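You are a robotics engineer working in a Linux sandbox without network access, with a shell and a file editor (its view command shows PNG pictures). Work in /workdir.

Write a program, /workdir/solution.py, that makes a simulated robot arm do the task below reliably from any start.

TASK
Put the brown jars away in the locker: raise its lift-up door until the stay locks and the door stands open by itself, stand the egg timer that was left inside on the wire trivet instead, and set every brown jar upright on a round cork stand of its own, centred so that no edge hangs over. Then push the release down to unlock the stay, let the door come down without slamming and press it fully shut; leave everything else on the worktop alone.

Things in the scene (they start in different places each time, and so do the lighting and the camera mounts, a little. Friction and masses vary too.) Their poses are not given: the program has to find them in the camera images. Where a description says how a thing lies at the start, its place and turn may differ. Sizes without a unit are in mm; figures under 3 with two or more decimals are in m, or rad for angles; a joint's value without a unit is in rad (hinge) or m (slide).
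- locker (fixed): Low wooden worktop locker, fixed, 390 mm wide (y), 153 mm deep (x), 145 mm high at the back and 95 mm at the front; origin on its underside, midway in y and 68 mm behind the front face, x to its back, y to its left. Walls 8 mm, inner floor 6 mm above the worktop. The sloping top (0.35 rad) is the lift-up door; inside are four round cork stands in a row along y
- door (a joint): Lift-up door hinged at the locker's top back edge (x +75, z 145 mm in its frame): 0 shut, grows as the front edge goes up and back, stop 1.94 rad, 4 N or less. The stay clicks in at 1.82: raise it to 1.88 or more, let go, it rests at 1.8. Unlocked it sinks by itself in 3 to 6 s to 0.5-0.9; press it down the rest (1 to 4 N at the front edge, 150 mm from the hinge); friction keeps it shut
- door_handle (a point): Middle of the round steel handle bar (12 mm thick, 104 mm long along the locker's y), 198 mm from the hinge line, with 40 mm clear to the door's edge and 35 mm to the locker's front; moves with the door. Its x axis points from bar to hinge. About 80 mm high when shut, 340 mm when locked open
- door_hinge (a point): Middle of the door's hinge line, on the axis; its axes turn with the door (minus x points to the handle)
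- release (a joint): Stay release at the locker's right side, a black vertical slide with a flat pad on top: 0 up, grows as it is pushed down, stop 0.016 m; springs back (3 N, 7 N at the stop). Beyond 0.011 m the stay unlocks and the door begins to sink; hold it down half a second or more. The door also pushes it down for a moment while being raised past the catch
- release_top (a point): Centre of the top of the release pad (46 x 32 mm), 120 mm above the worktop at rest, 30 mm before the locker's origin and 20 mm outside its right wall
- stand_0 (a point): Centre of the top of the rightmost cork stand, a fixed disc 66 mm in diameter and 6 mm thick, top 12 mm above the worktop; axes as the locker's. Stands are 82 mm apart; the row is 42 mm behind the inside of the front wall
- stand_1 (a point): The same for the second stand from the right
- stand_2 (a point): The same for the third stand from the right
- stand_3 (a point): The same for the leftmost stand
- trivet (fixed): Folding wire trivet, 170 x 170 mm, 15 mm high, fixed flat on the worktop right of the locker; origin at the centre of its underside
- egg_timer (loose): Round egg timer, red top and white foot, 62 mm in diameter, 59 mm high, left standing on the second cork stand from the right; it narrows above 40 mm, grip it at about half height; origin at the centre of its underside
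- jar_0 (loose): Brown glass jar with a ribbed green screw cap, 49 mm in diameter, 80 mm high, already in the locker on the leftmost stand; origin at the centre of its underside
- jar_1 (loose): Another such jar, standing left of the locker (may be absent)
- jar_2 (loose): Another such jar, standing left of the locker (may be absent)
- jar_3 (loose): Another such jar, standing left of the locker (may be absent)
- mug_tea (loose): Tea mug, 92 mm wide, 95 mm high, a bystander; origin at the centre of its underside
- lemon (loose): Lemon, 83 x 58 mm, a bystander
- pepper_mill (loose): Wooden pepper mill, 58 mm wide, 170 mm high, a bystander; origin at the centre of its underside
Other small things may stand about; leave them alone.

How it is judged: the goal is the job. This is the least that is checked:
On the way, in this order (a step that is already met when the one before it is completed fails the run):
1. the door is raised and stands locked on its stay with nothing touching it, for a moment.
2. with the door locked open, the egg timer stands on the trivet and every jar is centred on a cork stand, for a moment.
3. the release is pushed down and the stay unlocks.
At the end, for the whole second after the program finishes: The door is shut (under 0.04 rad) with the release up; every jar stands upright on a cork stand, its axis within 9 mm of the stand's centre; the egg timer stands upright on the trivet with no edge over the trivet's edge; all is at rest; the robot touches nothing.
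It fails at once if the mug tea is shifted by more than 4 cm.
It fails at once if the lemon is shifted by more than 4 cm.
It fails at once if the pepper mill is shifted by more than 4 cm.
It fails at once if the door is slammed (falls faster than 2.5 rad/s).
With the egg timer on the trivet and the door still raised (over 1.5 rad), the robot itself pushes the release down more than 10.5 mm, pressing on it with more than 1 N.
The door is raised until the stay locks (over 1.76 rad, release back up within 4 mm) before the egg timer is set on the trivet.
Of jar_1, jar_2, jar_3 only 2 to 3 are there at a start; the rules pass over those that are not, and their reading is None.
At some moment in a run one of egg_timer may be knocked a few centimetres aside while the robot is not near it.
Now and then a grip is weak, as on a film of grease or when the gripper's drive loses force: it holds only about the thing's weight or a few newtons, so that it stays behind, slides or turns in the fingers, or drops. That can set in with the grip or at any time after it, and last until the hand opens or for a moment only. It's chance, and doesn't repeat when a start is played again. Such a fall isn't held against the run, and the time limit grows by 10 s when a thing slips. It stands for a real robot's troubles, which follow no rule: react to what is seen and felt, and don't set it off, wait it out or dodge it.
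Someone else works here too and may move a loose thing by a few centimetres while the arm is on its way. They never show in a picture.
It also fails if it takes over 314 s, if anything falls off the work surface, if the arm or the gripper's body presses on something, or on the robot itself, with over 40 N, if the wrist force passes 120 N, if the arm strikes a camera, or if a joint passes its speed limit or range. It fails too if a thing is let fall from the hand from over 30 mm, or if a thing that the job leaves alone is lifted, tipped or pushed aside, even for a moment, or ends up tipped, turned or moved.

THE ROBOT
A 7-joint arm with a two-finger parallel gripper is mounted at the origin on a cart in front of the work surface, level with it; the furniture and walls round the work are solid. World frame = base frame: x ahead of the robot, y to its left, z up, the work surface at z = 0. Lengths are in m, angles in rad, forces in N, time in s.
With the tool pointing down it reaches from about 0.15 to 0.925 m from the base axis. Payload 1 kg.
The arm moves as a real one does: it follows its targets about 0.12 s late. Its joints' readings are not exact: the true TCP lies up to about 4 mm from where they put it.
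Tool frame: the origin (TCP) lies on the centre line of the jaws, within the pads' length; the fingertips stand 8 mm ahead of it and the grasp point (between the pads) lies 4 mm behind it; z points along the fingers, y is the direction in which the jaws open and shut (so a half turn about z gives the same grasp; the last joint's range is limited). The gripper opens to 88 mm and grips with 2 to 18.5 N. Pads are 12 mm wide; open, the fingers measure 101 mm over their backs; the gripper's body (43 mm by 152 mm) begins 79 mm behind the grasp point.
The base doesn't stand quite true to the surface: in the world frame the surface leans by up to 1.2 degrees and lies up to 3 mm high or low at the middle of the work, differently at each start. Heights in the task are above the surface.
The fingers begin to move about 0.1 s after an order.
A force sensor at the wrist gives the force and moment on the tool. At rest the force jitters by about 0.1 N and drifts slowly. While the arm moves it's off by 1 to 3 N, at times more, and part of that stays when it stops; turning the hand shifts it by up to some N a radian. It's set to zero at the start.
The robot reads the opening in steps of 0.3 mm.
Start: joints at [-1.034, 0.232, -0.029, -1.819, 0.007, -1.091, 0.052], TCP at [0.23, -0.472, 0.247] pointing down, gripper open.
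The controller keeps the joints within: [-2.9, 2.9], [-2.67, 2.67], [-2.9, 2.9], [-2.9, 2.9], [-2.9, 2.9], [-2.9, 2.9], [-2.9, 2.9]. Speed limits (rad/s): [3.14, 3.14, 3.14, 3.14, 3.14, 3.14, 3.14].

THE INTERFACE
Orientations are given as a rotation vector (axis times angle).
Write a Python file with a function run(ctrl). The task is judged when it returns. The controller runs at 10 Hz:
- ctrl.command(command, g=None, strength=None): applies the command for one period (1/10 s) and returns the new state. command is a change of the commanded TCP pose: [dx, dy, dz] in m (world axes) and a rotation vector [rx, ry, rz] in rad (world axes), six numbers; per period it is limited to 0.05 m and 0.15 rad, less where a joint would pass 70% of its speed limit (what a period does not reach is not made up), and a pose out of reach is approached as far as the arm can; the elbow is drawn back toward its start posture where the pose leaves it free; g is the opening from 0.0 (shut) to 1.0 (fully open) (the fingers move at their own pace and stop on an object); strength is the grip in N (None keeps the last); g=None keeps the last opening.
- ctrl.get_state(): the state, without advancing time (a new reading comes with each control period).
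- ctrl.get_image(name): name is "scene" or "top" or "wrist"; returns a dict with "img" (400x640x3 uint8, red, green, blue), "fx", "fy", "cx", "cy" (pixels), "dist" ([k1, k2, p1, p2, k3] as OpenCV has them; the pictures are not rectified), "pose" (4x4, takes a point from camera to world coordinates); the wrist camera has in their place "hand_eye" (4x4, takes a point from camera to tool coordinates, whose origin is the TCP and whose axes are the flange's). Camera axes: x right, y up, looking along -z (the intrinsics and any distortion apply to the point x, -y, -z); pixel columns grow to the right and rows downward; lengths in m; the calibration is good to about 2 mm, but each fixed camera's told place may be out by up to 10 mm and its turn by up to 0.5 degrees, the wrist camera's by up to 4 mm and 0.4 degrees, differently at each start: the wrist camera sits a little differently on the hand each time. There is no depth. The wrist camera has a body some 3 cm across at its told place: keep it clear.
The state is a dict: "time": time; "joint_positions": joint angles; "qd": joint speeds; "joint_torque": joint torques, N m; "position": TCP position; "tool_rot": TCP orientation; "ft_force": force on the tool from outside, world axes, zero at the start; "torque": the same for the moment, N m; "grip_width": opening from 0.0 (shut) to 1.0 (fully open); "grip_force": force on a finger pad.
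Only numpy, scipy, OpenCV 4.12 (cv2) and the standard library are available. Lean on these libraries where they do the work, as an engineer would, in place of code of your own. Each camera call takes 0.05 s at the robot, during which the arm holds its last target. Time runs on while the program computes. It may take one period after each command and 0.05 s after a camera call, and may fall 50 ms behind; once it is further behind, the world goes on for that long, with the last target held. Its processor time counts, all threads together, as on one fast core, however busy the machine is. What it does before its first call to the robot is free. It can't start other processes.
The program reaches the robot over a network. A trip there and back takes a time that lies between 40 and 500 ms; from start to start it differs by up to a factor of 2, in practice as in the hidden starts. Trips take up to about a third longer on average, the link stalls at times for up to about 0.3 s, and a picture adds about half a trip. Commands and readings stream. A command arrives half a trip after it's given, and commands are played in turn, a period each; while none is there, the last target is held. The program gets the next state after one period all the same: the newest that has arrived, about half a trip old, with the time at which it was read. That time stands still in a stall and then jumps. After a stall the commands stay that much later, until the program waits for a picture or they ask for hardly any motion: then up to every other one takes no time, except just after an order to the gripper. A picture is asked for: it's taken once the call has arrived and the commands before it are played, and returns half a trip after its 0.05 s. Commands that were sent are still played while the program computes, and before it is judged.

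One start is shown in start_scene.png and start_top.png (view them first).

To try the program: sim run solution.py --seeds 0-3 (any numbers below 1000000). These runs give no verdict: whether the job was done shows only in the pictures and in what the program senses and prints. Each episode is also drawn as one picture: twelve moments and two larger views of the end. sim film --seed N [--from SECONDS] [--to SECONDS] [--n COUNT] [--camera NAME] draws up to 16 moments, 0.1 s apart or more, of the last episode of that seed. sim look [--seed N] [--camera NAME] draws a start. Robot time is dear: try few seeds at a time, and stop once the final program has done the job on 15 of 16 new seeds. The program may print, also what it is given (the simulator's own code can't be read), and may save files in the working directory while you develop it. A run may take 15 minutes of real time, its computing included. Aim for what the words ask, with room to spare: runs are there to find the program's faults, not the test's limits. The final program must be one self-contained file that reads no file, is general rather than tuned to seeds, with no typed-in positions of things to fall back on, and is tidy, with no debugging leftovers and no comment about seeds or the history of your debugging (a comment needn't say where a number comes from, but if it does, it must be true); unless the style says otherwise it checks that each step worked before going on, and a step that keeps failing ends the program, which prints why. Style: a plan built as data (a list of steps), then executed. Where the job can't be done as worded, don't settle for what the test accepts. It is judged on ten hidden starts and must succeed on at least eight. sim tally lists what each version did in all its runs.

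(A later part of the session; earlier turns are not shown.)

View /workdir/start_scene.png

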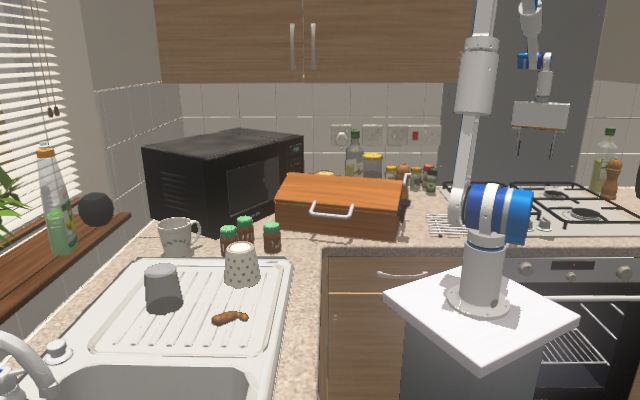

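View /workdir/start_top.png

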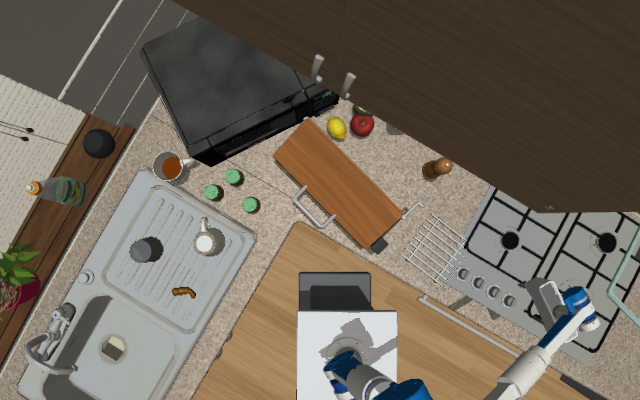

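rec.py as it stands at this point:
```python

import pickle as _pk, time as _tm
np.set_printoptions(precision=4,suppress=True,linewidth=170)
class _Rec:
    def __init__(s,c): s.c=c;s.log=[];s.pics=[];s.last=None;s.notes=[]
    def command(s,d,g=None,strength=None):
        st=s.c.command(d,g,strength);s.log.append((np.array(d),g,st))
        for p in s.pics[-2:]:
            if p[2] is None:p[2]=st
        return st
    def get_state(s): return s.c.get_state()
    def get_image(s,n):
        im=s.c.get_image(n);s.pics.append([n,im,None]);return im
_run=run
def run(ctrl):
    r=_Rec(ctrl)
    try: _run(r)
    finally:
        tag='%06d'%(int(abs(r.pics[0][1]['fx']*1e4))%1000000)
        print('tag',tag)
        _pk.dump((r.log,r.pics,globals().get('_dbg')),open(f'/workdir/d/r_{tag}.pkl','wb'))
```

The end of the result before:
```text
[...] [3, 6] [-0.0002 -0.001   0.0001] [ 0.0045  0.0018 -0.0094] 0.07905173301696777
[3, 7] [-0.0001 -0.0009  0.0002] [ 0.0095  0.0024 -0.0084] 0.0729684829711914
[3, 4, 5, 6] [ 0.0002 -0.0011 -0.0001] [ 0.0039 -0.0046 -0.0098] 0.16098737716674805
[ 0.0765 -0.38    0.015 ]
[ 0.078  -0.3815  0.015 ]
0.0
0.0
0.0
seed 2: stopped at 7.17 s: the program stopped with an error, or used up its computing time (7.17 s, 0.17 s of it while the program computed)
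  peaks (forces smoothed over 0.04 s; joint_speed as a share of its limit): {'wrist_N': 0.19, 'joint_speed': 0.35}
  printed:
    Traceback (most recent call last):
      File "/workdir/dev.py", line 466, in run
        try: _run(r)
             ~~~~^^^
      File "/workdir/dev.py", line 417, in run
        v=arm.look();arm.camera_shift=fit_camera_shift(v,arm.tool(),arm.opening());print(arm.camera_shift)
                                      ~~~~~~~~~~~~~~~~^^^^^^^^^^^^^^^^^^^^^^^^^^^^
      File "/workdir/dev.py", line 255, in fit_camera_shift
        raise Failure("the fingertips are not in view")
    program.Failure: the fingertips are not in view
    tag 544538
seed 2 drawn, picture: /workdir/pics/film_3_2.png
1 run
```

```bash
cd /workdir; sed -i 's/^    view.in_frame(tool)\r\?$/    view.in_frame(tool).hidden[:] = False/' part1.py; grep -n "hidden\[:\]" part1.py; cat part1.py part2.py x2.py rec.py > dev.py; sim run dev.py --seeds 2
```

```text
247:    view.in_frame(tool).hidden[:] = False
seed 2: stopped at 64.83 s: the program stopped with an error, or used up its computing time (64.83 s, 0.17 s of it while the program computed)
  peaks (forces smoothed over 0.04 s; joint_speed as a share of its limit): {'wrist_N': 25.25, 'joint_speed': 0.67}; upsets: ['egg_timer knocked at 48.6 s']
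  printed:
    Traceback (most recent call last):
      File "/workdir/dev.py", line 466, in run
        try: _run(r)
             ~~~~^^^
      File "/workdir/dev.py", line 440, in run
        arm.wait(8);p[2]+=.05;arm.move(p);arm.grip(.088);arm.glide([-.12,-.25,.3,RIGHT,.3,0]);arm.glide([-.15,-.1,.35,.5,0,0]);arm.move([-.09,0,.35,FRONT,.4,0]);a=fit_door_angle(arm.look());print('door',a)
                              ~~~~~~~~^^^
      File "/workdir/dev.py", line 388, in move
        self.glide(pose, speed)
        ~~~~~~~~~~^^^^^^^^^^^^^
      File "/workdir/dev.py", line 362, in glide
        raise Failure("the hand ran into something")
    program.Failure: the hand ran into something
    [0.0036 0.0005 0.0012]
    [[ 0.6876  0.7261 -0.0033  0.5278]
     [-0.7261  0.6875 -0.0133  0.0377]
     [-0.0074  0.0115  0.9999 -0.003 ]
     [ 0.      0.      0.      1.    ]]
    [[ 0.6886  0.7251 -0.0078  0.5278]
     [-0.7251  0.6884 -0.0195  0.0377]
     [-0.0088  0.0191  0.9998 -0.0029]
     [ 0.      0.      0.      1.    ]]
    0.011639128461189287 [4.7516 1.0605 2.5069]
    0.0 [4.713  0.9967 2.7212] 0.0014 0.0116
    0.08 [4.7885 2.6456 0.4391] 0.008 0.0116
    0.16 [ 5.3754  2.9305 -0.1326] 0.0083 0.0116
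    0.24 [ 7.2004  2.8163 -0.9709] 0.0082 0.0116
    0.32 [ 6.9323  2.5993 -0.4299] 0.0082 0.0116
    0.4 [ 8.9436  3.5477 -2.0807] 0.0082 0.0116
    0.48 [ 8.6665  3.2557 -2.7209] 0.0084 0.0116
    0.56 [ 8.5275  3.7278 -3.52  ] 0.0086 0.0116
    0.64 [ 9.3653  4.0055 -4.8259] 0.0088 0.0116
    0.72 [ 8.3875  3.8701 -5.3791] 0.0094 0.0116
    0.8 [ 7.4317  3.6175 -5.3497] 0.0136 0.0116
    0.88 [ 5.3697  2.5446 -5.3608] 0.0155 0.0116
    0.96 [ 1.722   2.3218 -3.9857] 0.015 0.0116
    1.04 [-4.0915  1.4295 -0.5346] 0.013 0.0116
    1.12 [-5.2881  1.0394  1.1645] 0.0125 0.0116
    1.2 [-4.3573  3.9461  0.4046] 0.0121 0.0116
    1.28 [-4.1806  3.7819  0.8558] 0.0121 0.0116
    1.36 [-3.035   4.9218  0.3123] 0.0121 0.0116
    1.44 [-3.9391  5.0694  0.4302] 0.0123 0.0116
    1.52 [-2.8666  5.898  -0.9266] 0.0124 0.0116
    1.6 [-7.1774  5.7579  0.492 ] 0.0136 0.0116
    1.68 [-8.9361  5.2682  1.234 ] 0.0148 0.0116
    1.76 [-4.2435  6.4948  0.412 ] 0.0138 0.0116
    1.84 [-2.794   6.6309  0.5491] 0.0138 0.0116
    [-2.9054  6.2772  0.4841] [ 0.4638  0.1284 -0.2201 -1.9421 -0.7797 -0.8402 -0.0362]
    [-0.2036  7.6235 -1.1454]
    door 1.82
    [ 0.2638  0.2206 -0.1221 -1.8586  0.0526 -1.0542 -2.2117]
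    [ 0.1822  0.2752 -0.1049 -2.002   0.0634 -0.8591 -2.2902]
    [ 0.16    0.1535 -0.1507 -2.1764 -0.0449 -0.7384 -2.2852]
    [ 0.2927  0.3909 -0.0349 -1.8313 -0.0747 -0.8609 -2.0222]
    [-0.305   0.0339 -0.1099 -2.3195  0.4619 -0.7245  1.6301]
    rel 0.004 0.0049 [-0.981  -0.9439  2.9977]
    rel 0.003 0.0037 [-1.0825 -0.9428  3.7636]
    rel 0.002 0.0026 [-1.046  -1.0558  3.5341]
    rel 0.001 0.0016 [-0.8815 -0.9337  3.4132]
    rel 0.0 0.0005 [-0.6003 -0.645   3.1651]
    rel -0.001 -0.0004 [-0.5313 -0.6978  3.2079]
    rel -0.002 -0.0014 [-0.6463 -0.6632  3.6044]
    rel -0.003 -0.0024 [-0.5884 -0.8271  4.0276]
    rel -0.004 -0.0034 [-0.504  -0.8236  3.9425]
    rel -0.005 -0.0044 [-0.7856 -0.9372  4.4948]
    rel -0.006 -0.0054 [-0.7001 -1.0868  4.9822]
    rel -0.007 -0.0064 [-0.7956 -1.1421  5.174 ]
    rel -0.008 -0.0074 [-0.9334 -1.2556  5.5418]
    rel -0.009 -0.0084 [-0.9242 -1.1551  5.612 ]
    rel -0.01 -0.0093 [-0.8118 -1.4118  5.8659]
    rel -0.011 -0.0103 [-1.1669 -1.0684  6.2652]
    rel -0.012 -0.0113 [-0.9968 -1.3586  6.4673]
    rel -0.013 -0.0117 [-3.2043 -2.699  13.6695]
    rel -0.014 -0.0119 [-5.8033 -4.5867 21.3582]
    tag 544538
seed 2 drawn, picture: /workdir/pics/film_4_2.png
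1 run
```

```bash
cd /workdir; cat > show.py <<'E'
import sys,pickle,cv2,numpy as np
log,pics,dbg=pickle.load(open(f'd/r_{sys.argv[1]}.pkl','rb'))
ids=eval(sys.argv[2]) if len(sys.argv)>2 else range(len(pics))
cols=int(sys.argv[3]) if len(sys.argv)>3 else 3
im=[]
for i in ids:
    if i>=len(pics):break
    a=pics[i][1]['img'][...,::-1].copy();cv2.putText(a,f"{i} t={pics[i][2]['time'] if pics[i][2] else -1:.1f}",(5,395),0,.7,(255,0,0),2);im.append(a)
while len(im)%cols:im.append(im[0]*0)
m=np.vstack([np.hstack(im[i:i+cols]) for i in range(0,len(im),cols)])
if m.shape[1]>1920:m=cv2.resize(m,None,fx=1920/m.shape[1],fy=1920/m.shape[1],interpolation=cv2.INTER_AREA)
cv2.imwrite('m.png',m)
E
python show.py 544538 "range(2,17)"
```

View /workdir/m.png

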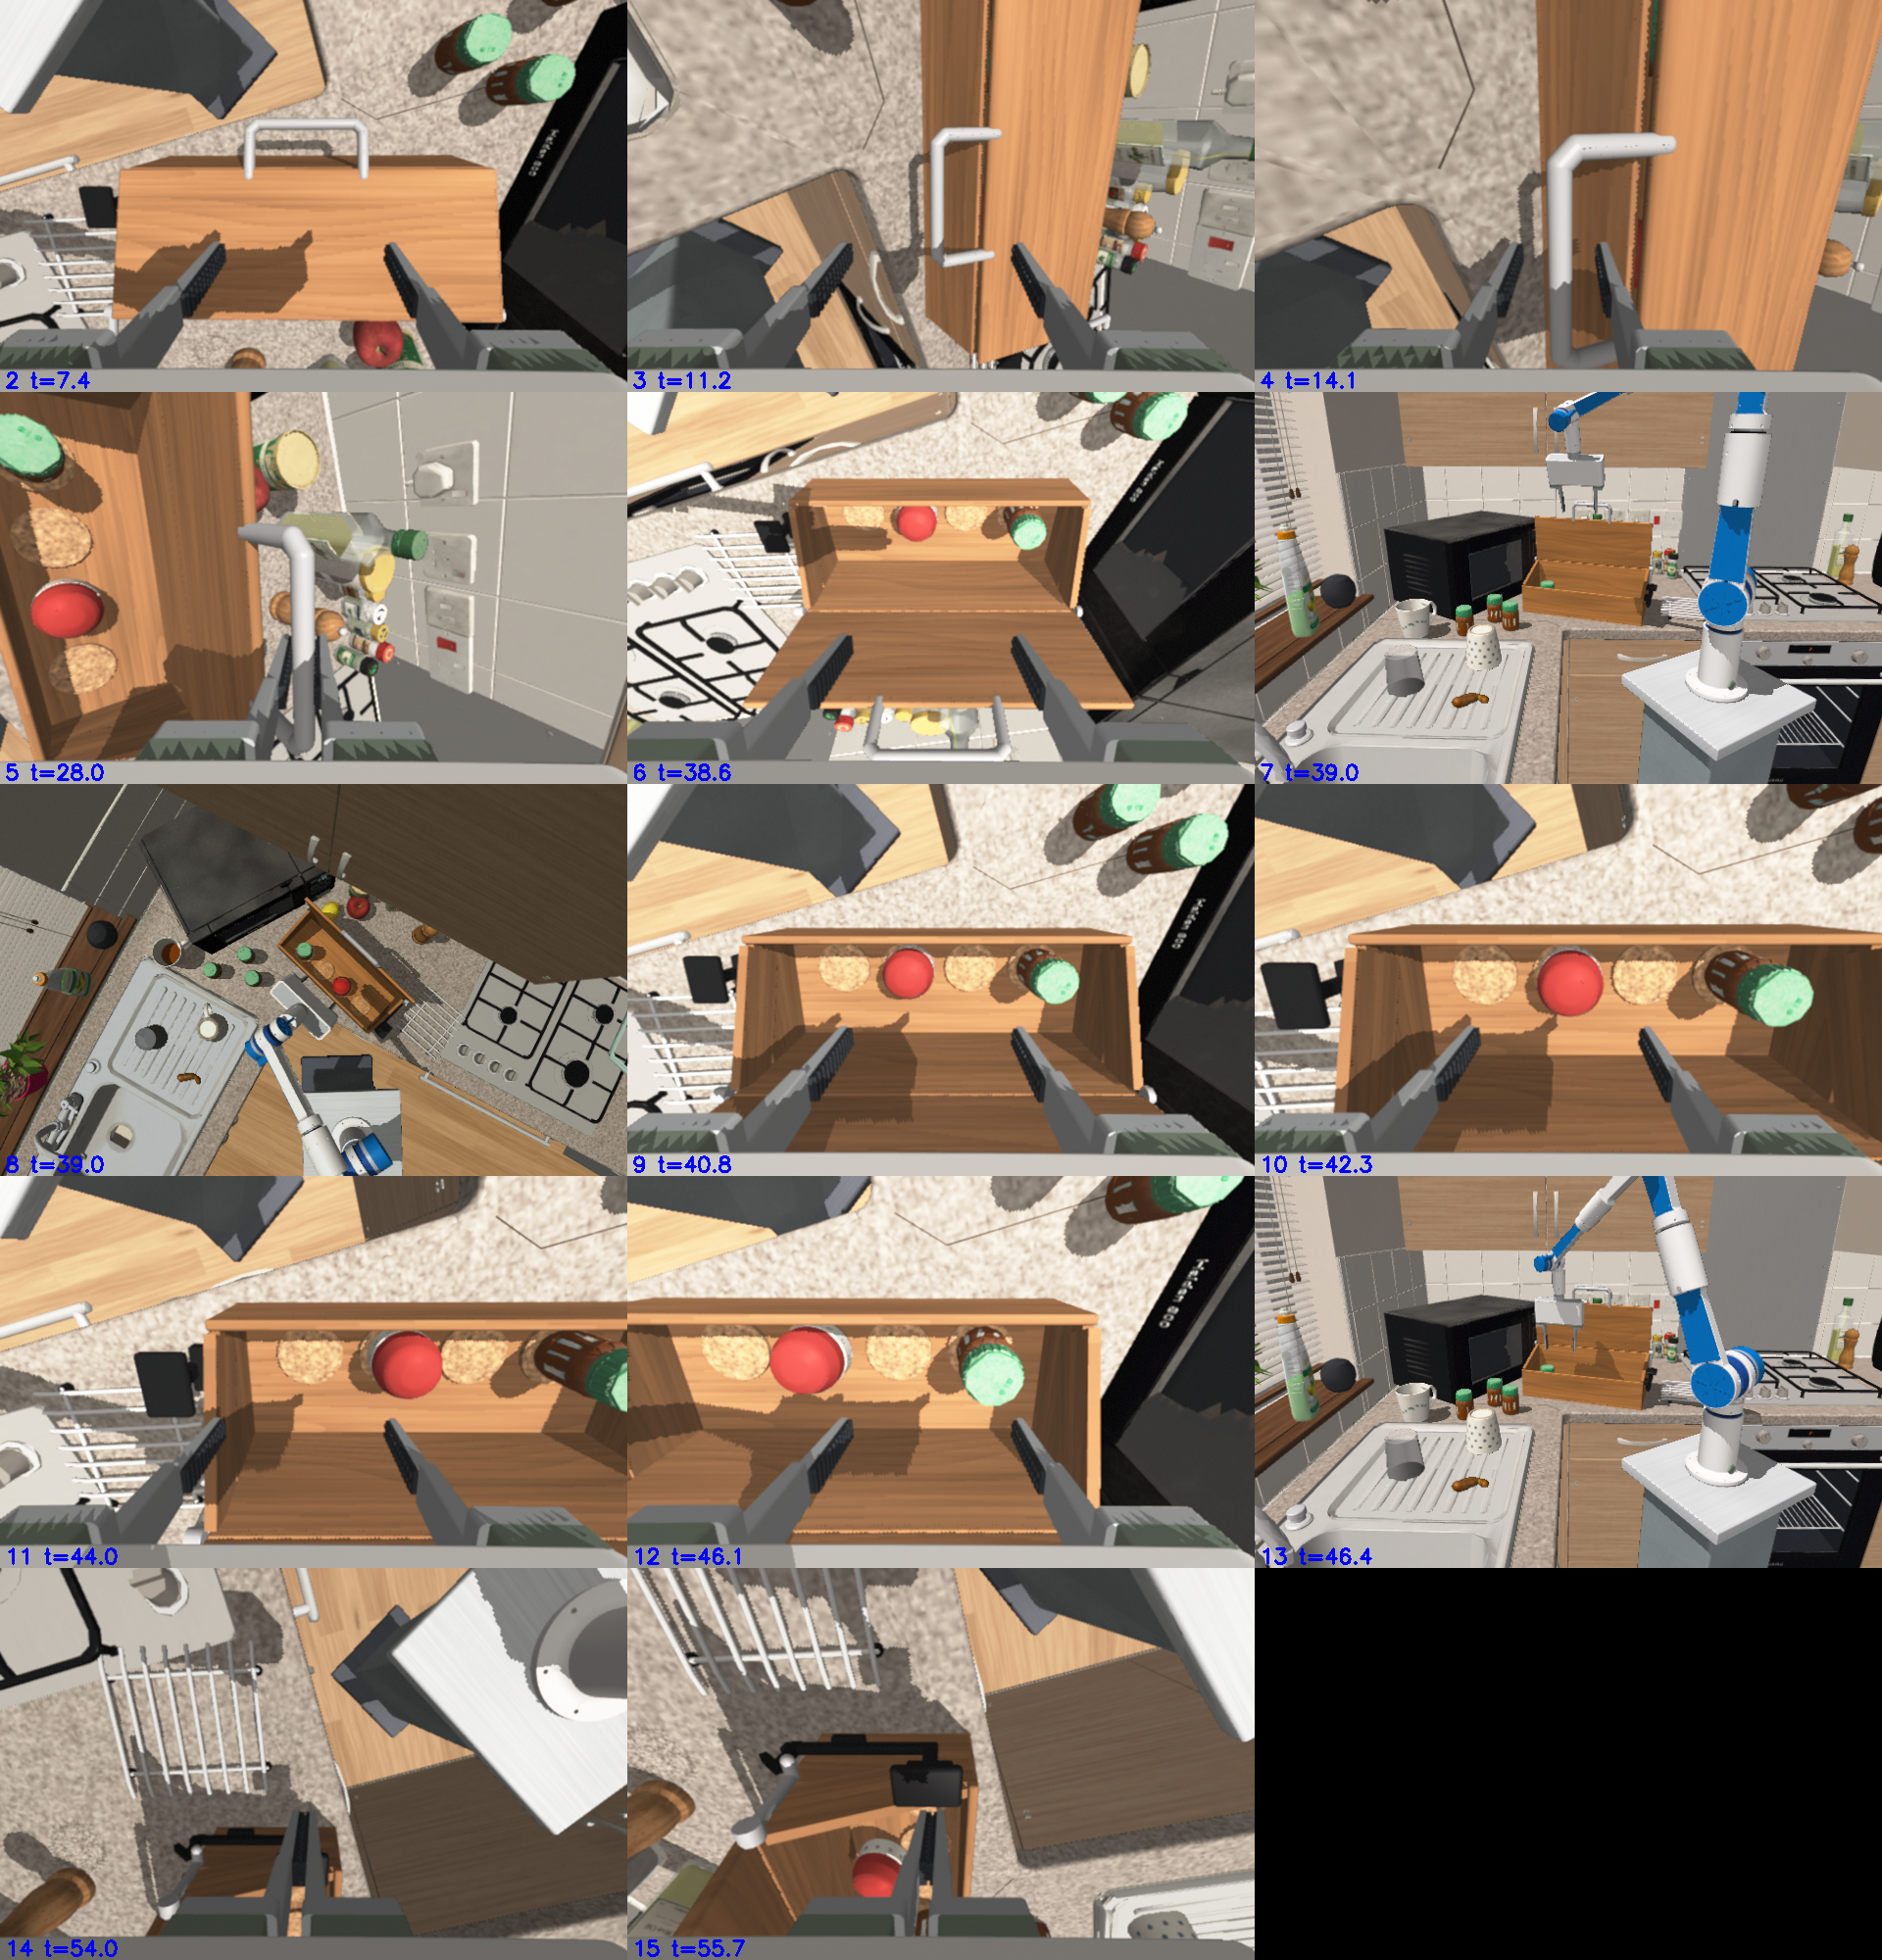

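```bash
cd /workdir; cat > o.py <<'E'
import pickle,sys,os
exec(open('part1.py').read());exec(open('part2.py').read())
np.set_printoptions(precision=4,suppress=True,linewidth=160)
def load(tag): return pickle.load(open(f'd/r_{tag}.pkl','rb'))
class Fake:
    def __init__(s,p):s.p=p
    def get_state(s):return s.p[2]
    def command(s,*a):return s.p[2]
    def get_image(s,n):return s.p[1]
def view(p,L,sh):
    a=Arm(Fake(p));a.frame=L;a.camera_shift=sh;return a.look()
E
cat > t3.py <<'E'
from o import *
log,pics,dbg=load('544538');out=[]
for i in(10,12):
    v=view(pics[i],dbg['L'],dbg['sh']);r=np.s_[120:260,60:560]
    im=cv2.resize(v.img[r][...,::-1],None,fx=3.6,fy=3.6,interpolation=cv2.INTER_CUBIC)
    for s in STANDS:
        for p in v.project(s+lathe((.033,0))):cv2.circle(im,tuple(((p-[60,120]+.5)*3.6).astype(int)),1,(255,0,0),-1)
    f=v.img.astype('f4');f=cv2.GaussianBlur(f,(0,0),.8)
    h=(f[...,1]-f[...,2])/(f[...,0]-f[...,2]+1)
    out+=[im,cv2.applyColorMap(cv2.resize(((h[r]-.3)*700).clip(0,255).astype('u1'),None,fx=3.6,fy=3.6),cv2.COLORMAP_TURBO)]
cv2.imwrite('m.png',np.vstack(out))
v=view(pics[10],dbg['L'],dbg['sh']);print(v.hue[205,320],v.sat[205,320],v.val[205,320])
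E
python t3.py
```

View /workdir/m.png

View /workdir/pics/film_4_2.png

```text
1 168 245
```

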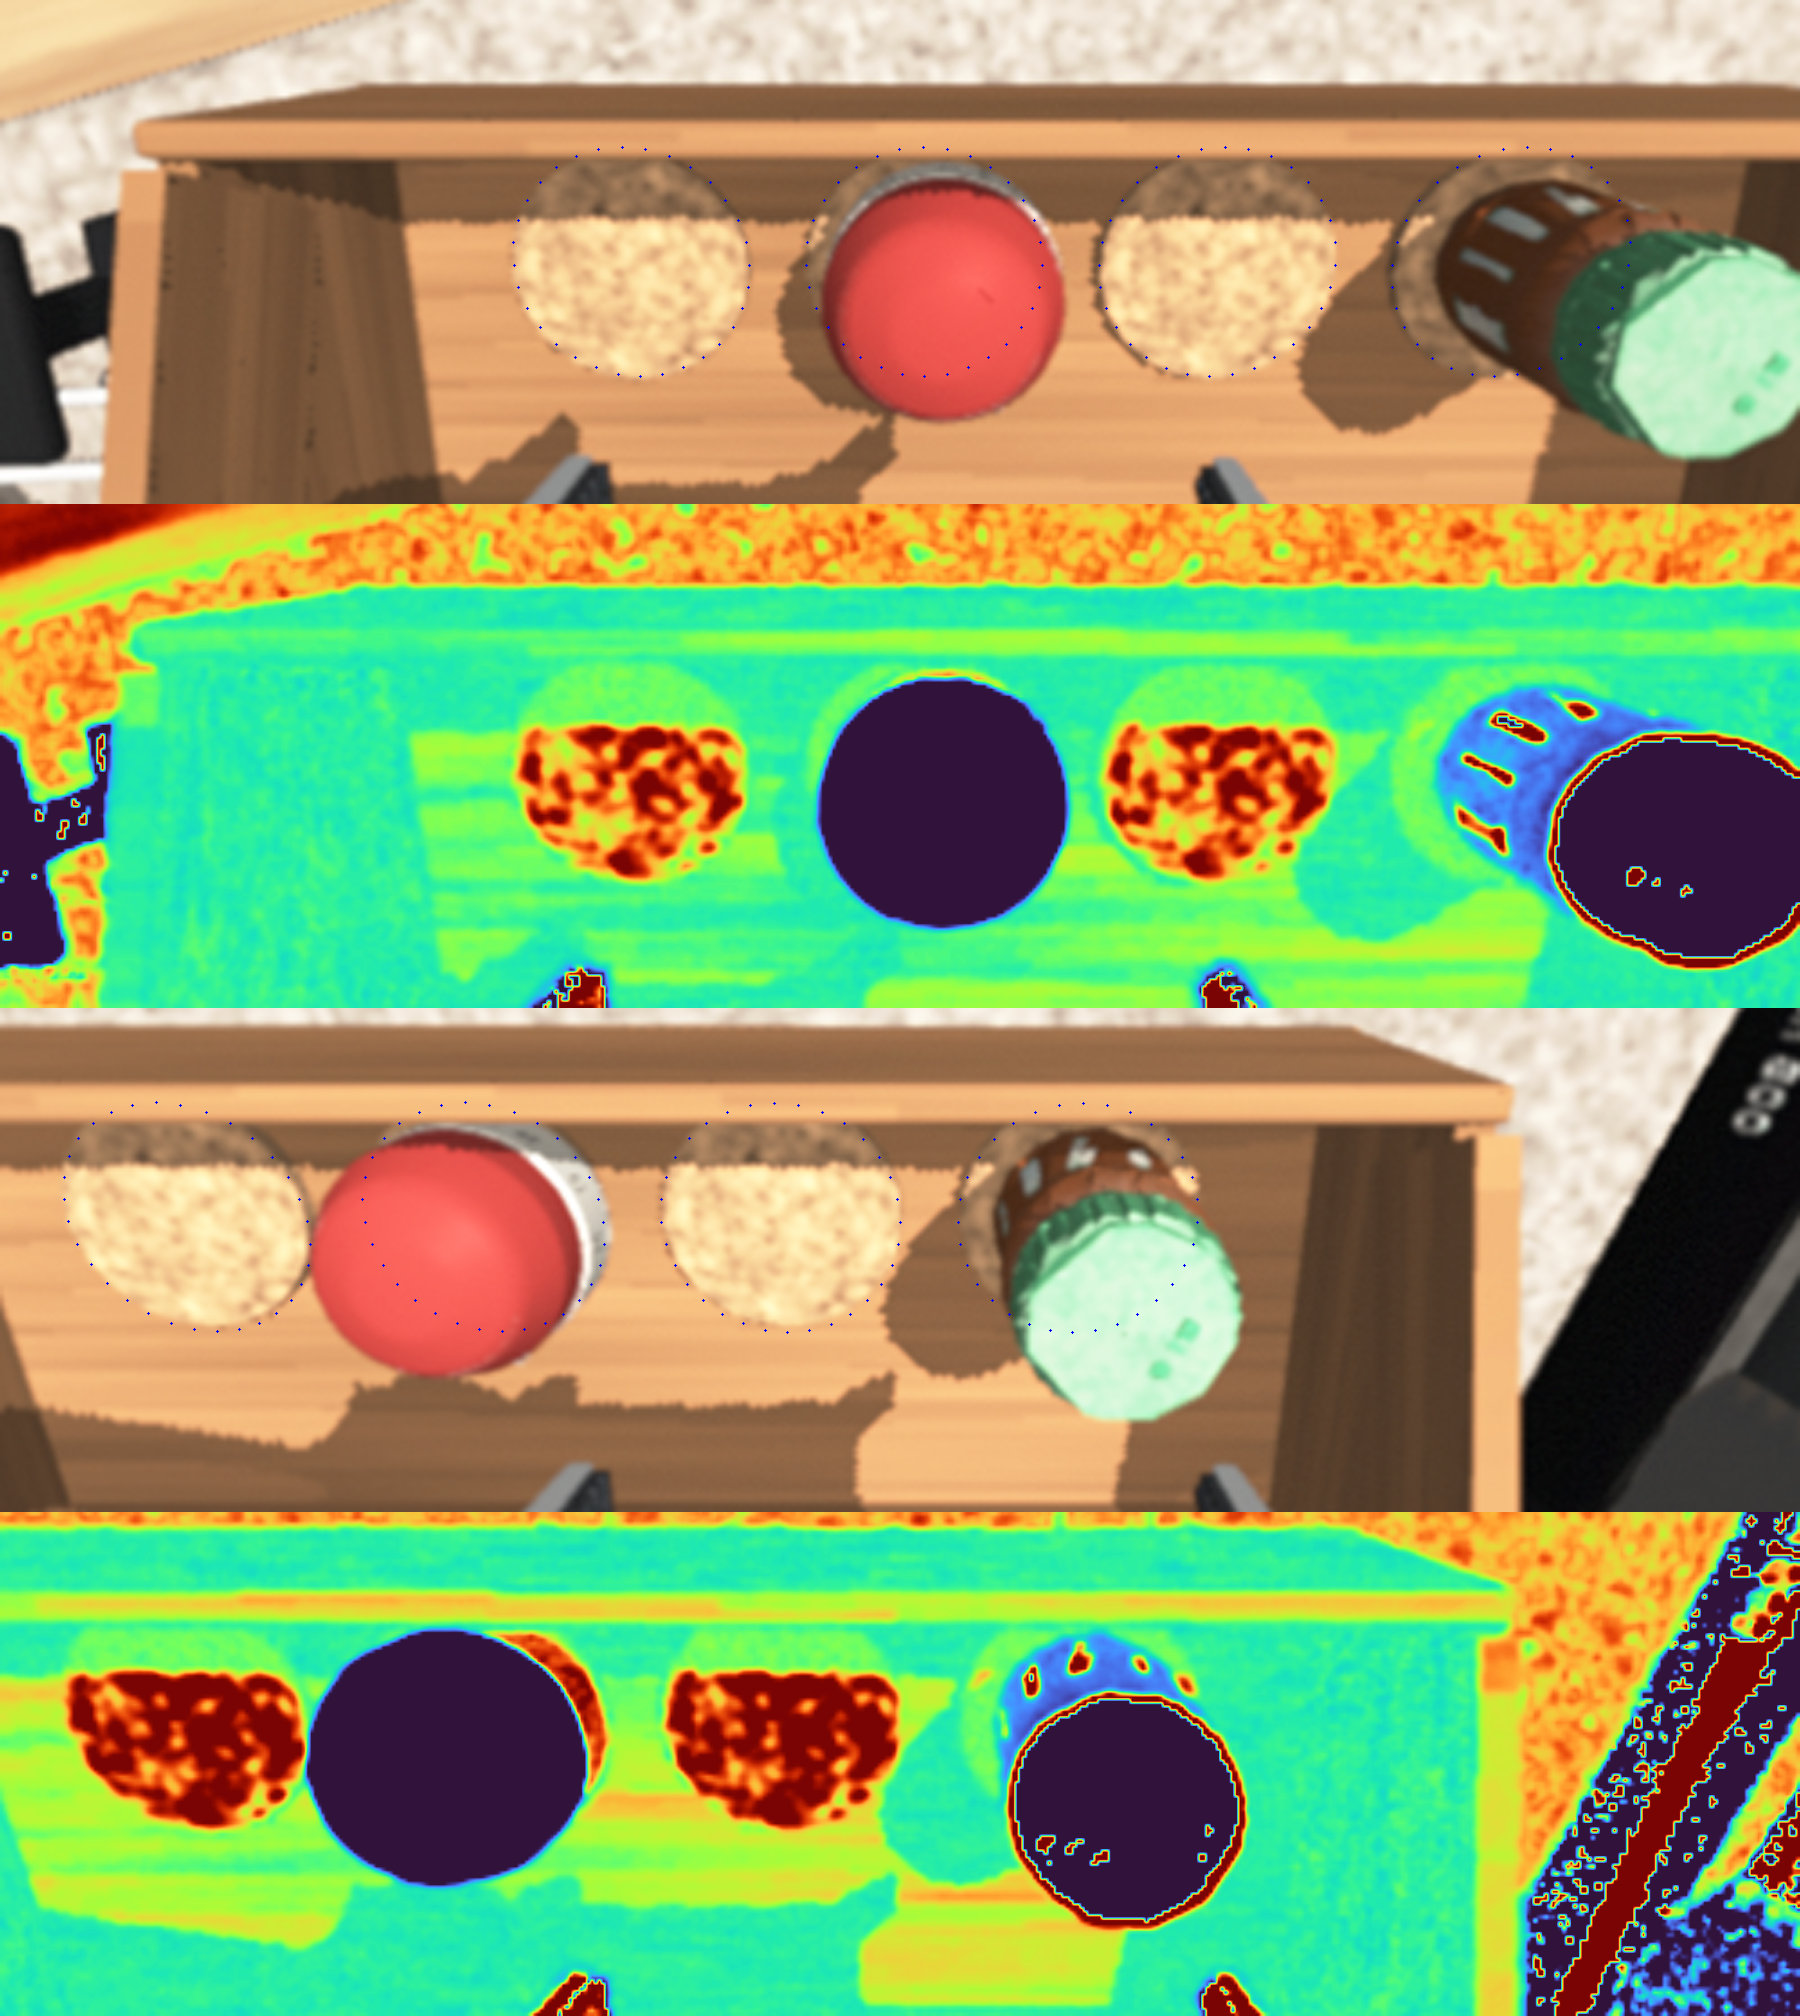

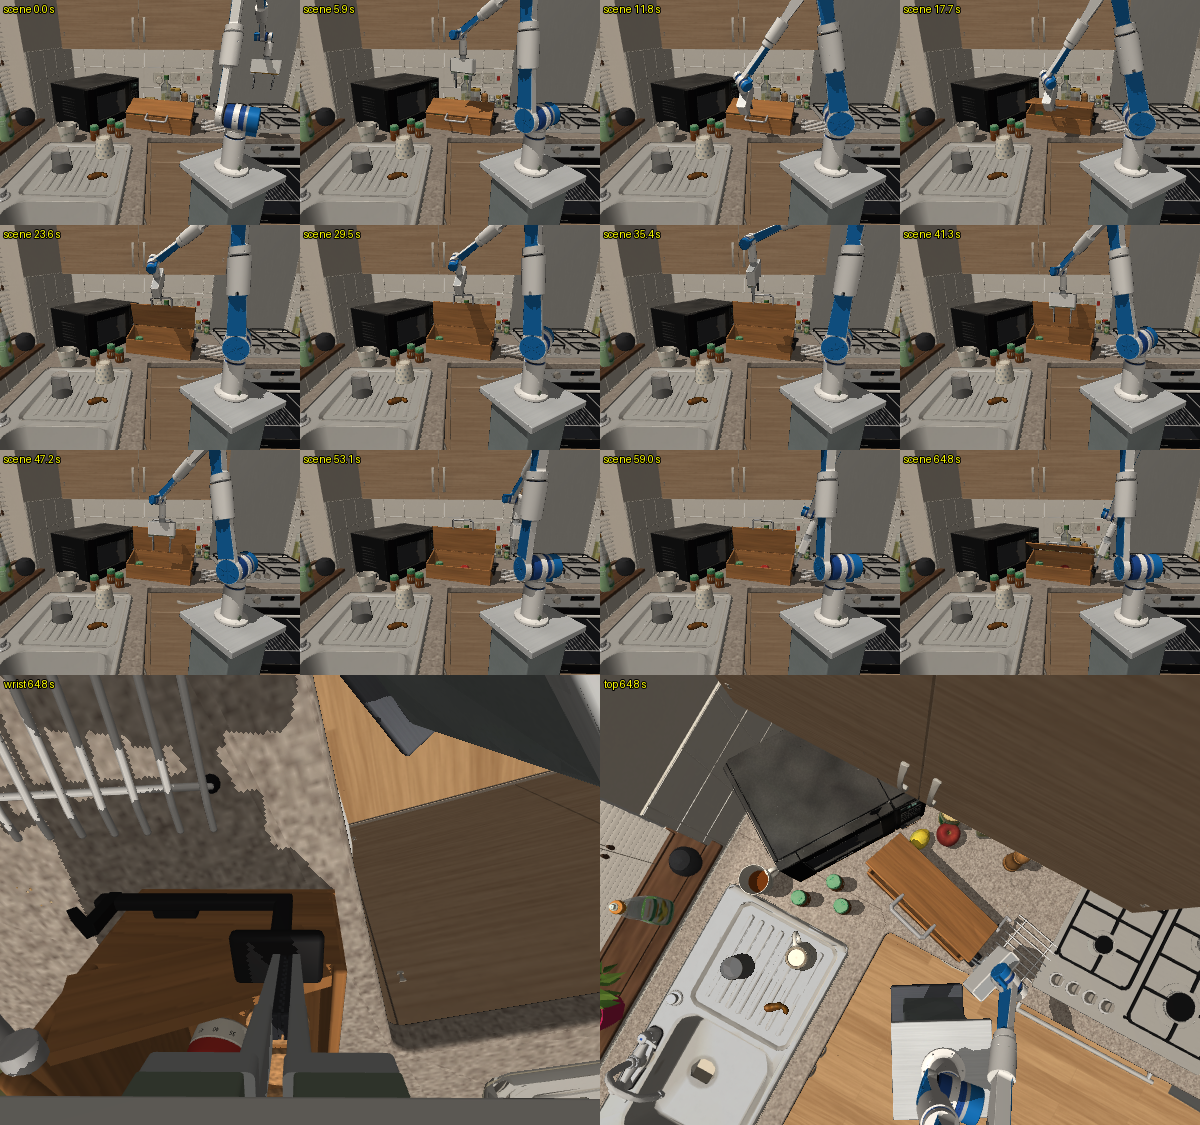

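```bash
cd /workdir; cat > t3.py <<'E'
from o import *
log,pics,dbg=load('544538')
V=[view(pics[i],dbg['L'],dbg['sh']) for i in(6,9,10,11,12)]
def big(m,v,p):
    q=v.project(p)[0];return min(blobs(opened(m,2),300),key=lambda b:np.linalg.norm(pixels_of(b).mean(0)-q))
red=[v.outline(big(((v.hue<5)|(v.hue>172))&(v.sat>90),v,STANDS[1]+[0,0,.04])) for v in V]
def g(x): 
    sh=lathe((x[3],x[2]),(x[4],.032),(x[5],.04),(x[6],.05),(x[7],.056),(.003,.059))+STANDS[1]+[x[0],x[1],0]
    return np.concatenate([hull_gap(v.project(sh),p) for v,p in zip(V,red)])
x,s=robust_fit(g,[0,0,.022,.031,.03,.028,.02,.012],[.01,.01,.01,.003,.003,.003,.003,.003]);print(x,s,np.std(g(x)))
def gr(v):
    f=cv2.GaussianBlur(v.img,(3,3),.7).astype(int);return f[...,1]-np.maximum(f[...,0],f[...,2])>4+.04*f[...,1]
cap=[v.outline(big(gr(v),v,STANDS[3]+[0,0,.075])) for v in V]
def g(x): 
    sh=lathe((x[2],x[3]),(x[4],.076),(x[5],x[6]))+STANDS[3]+[x[0],x[1],0]
    return np.concatenate([hull_gap(v.project(sh),p) for v,p in zip(V,cap)])
x,s=robust_fit(g,[0,0,.0225,.08,.0243,.0243,.065],[.01,.01,.003,.001,.003,.003,.005]);print(x,s,np.std(g(x)))
E
python t3.py
```

```text
[0.0005 0.0054 0.0223 0.0286 0.0298 0.0301 0.02   0.012 ] 0.6420047732696897 1.678129167604975
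[-0.0003  0.0026  0.021   0.0808  0.0229  0.0248  0.0624] 0.7668539325842697 1.246735723829192
```

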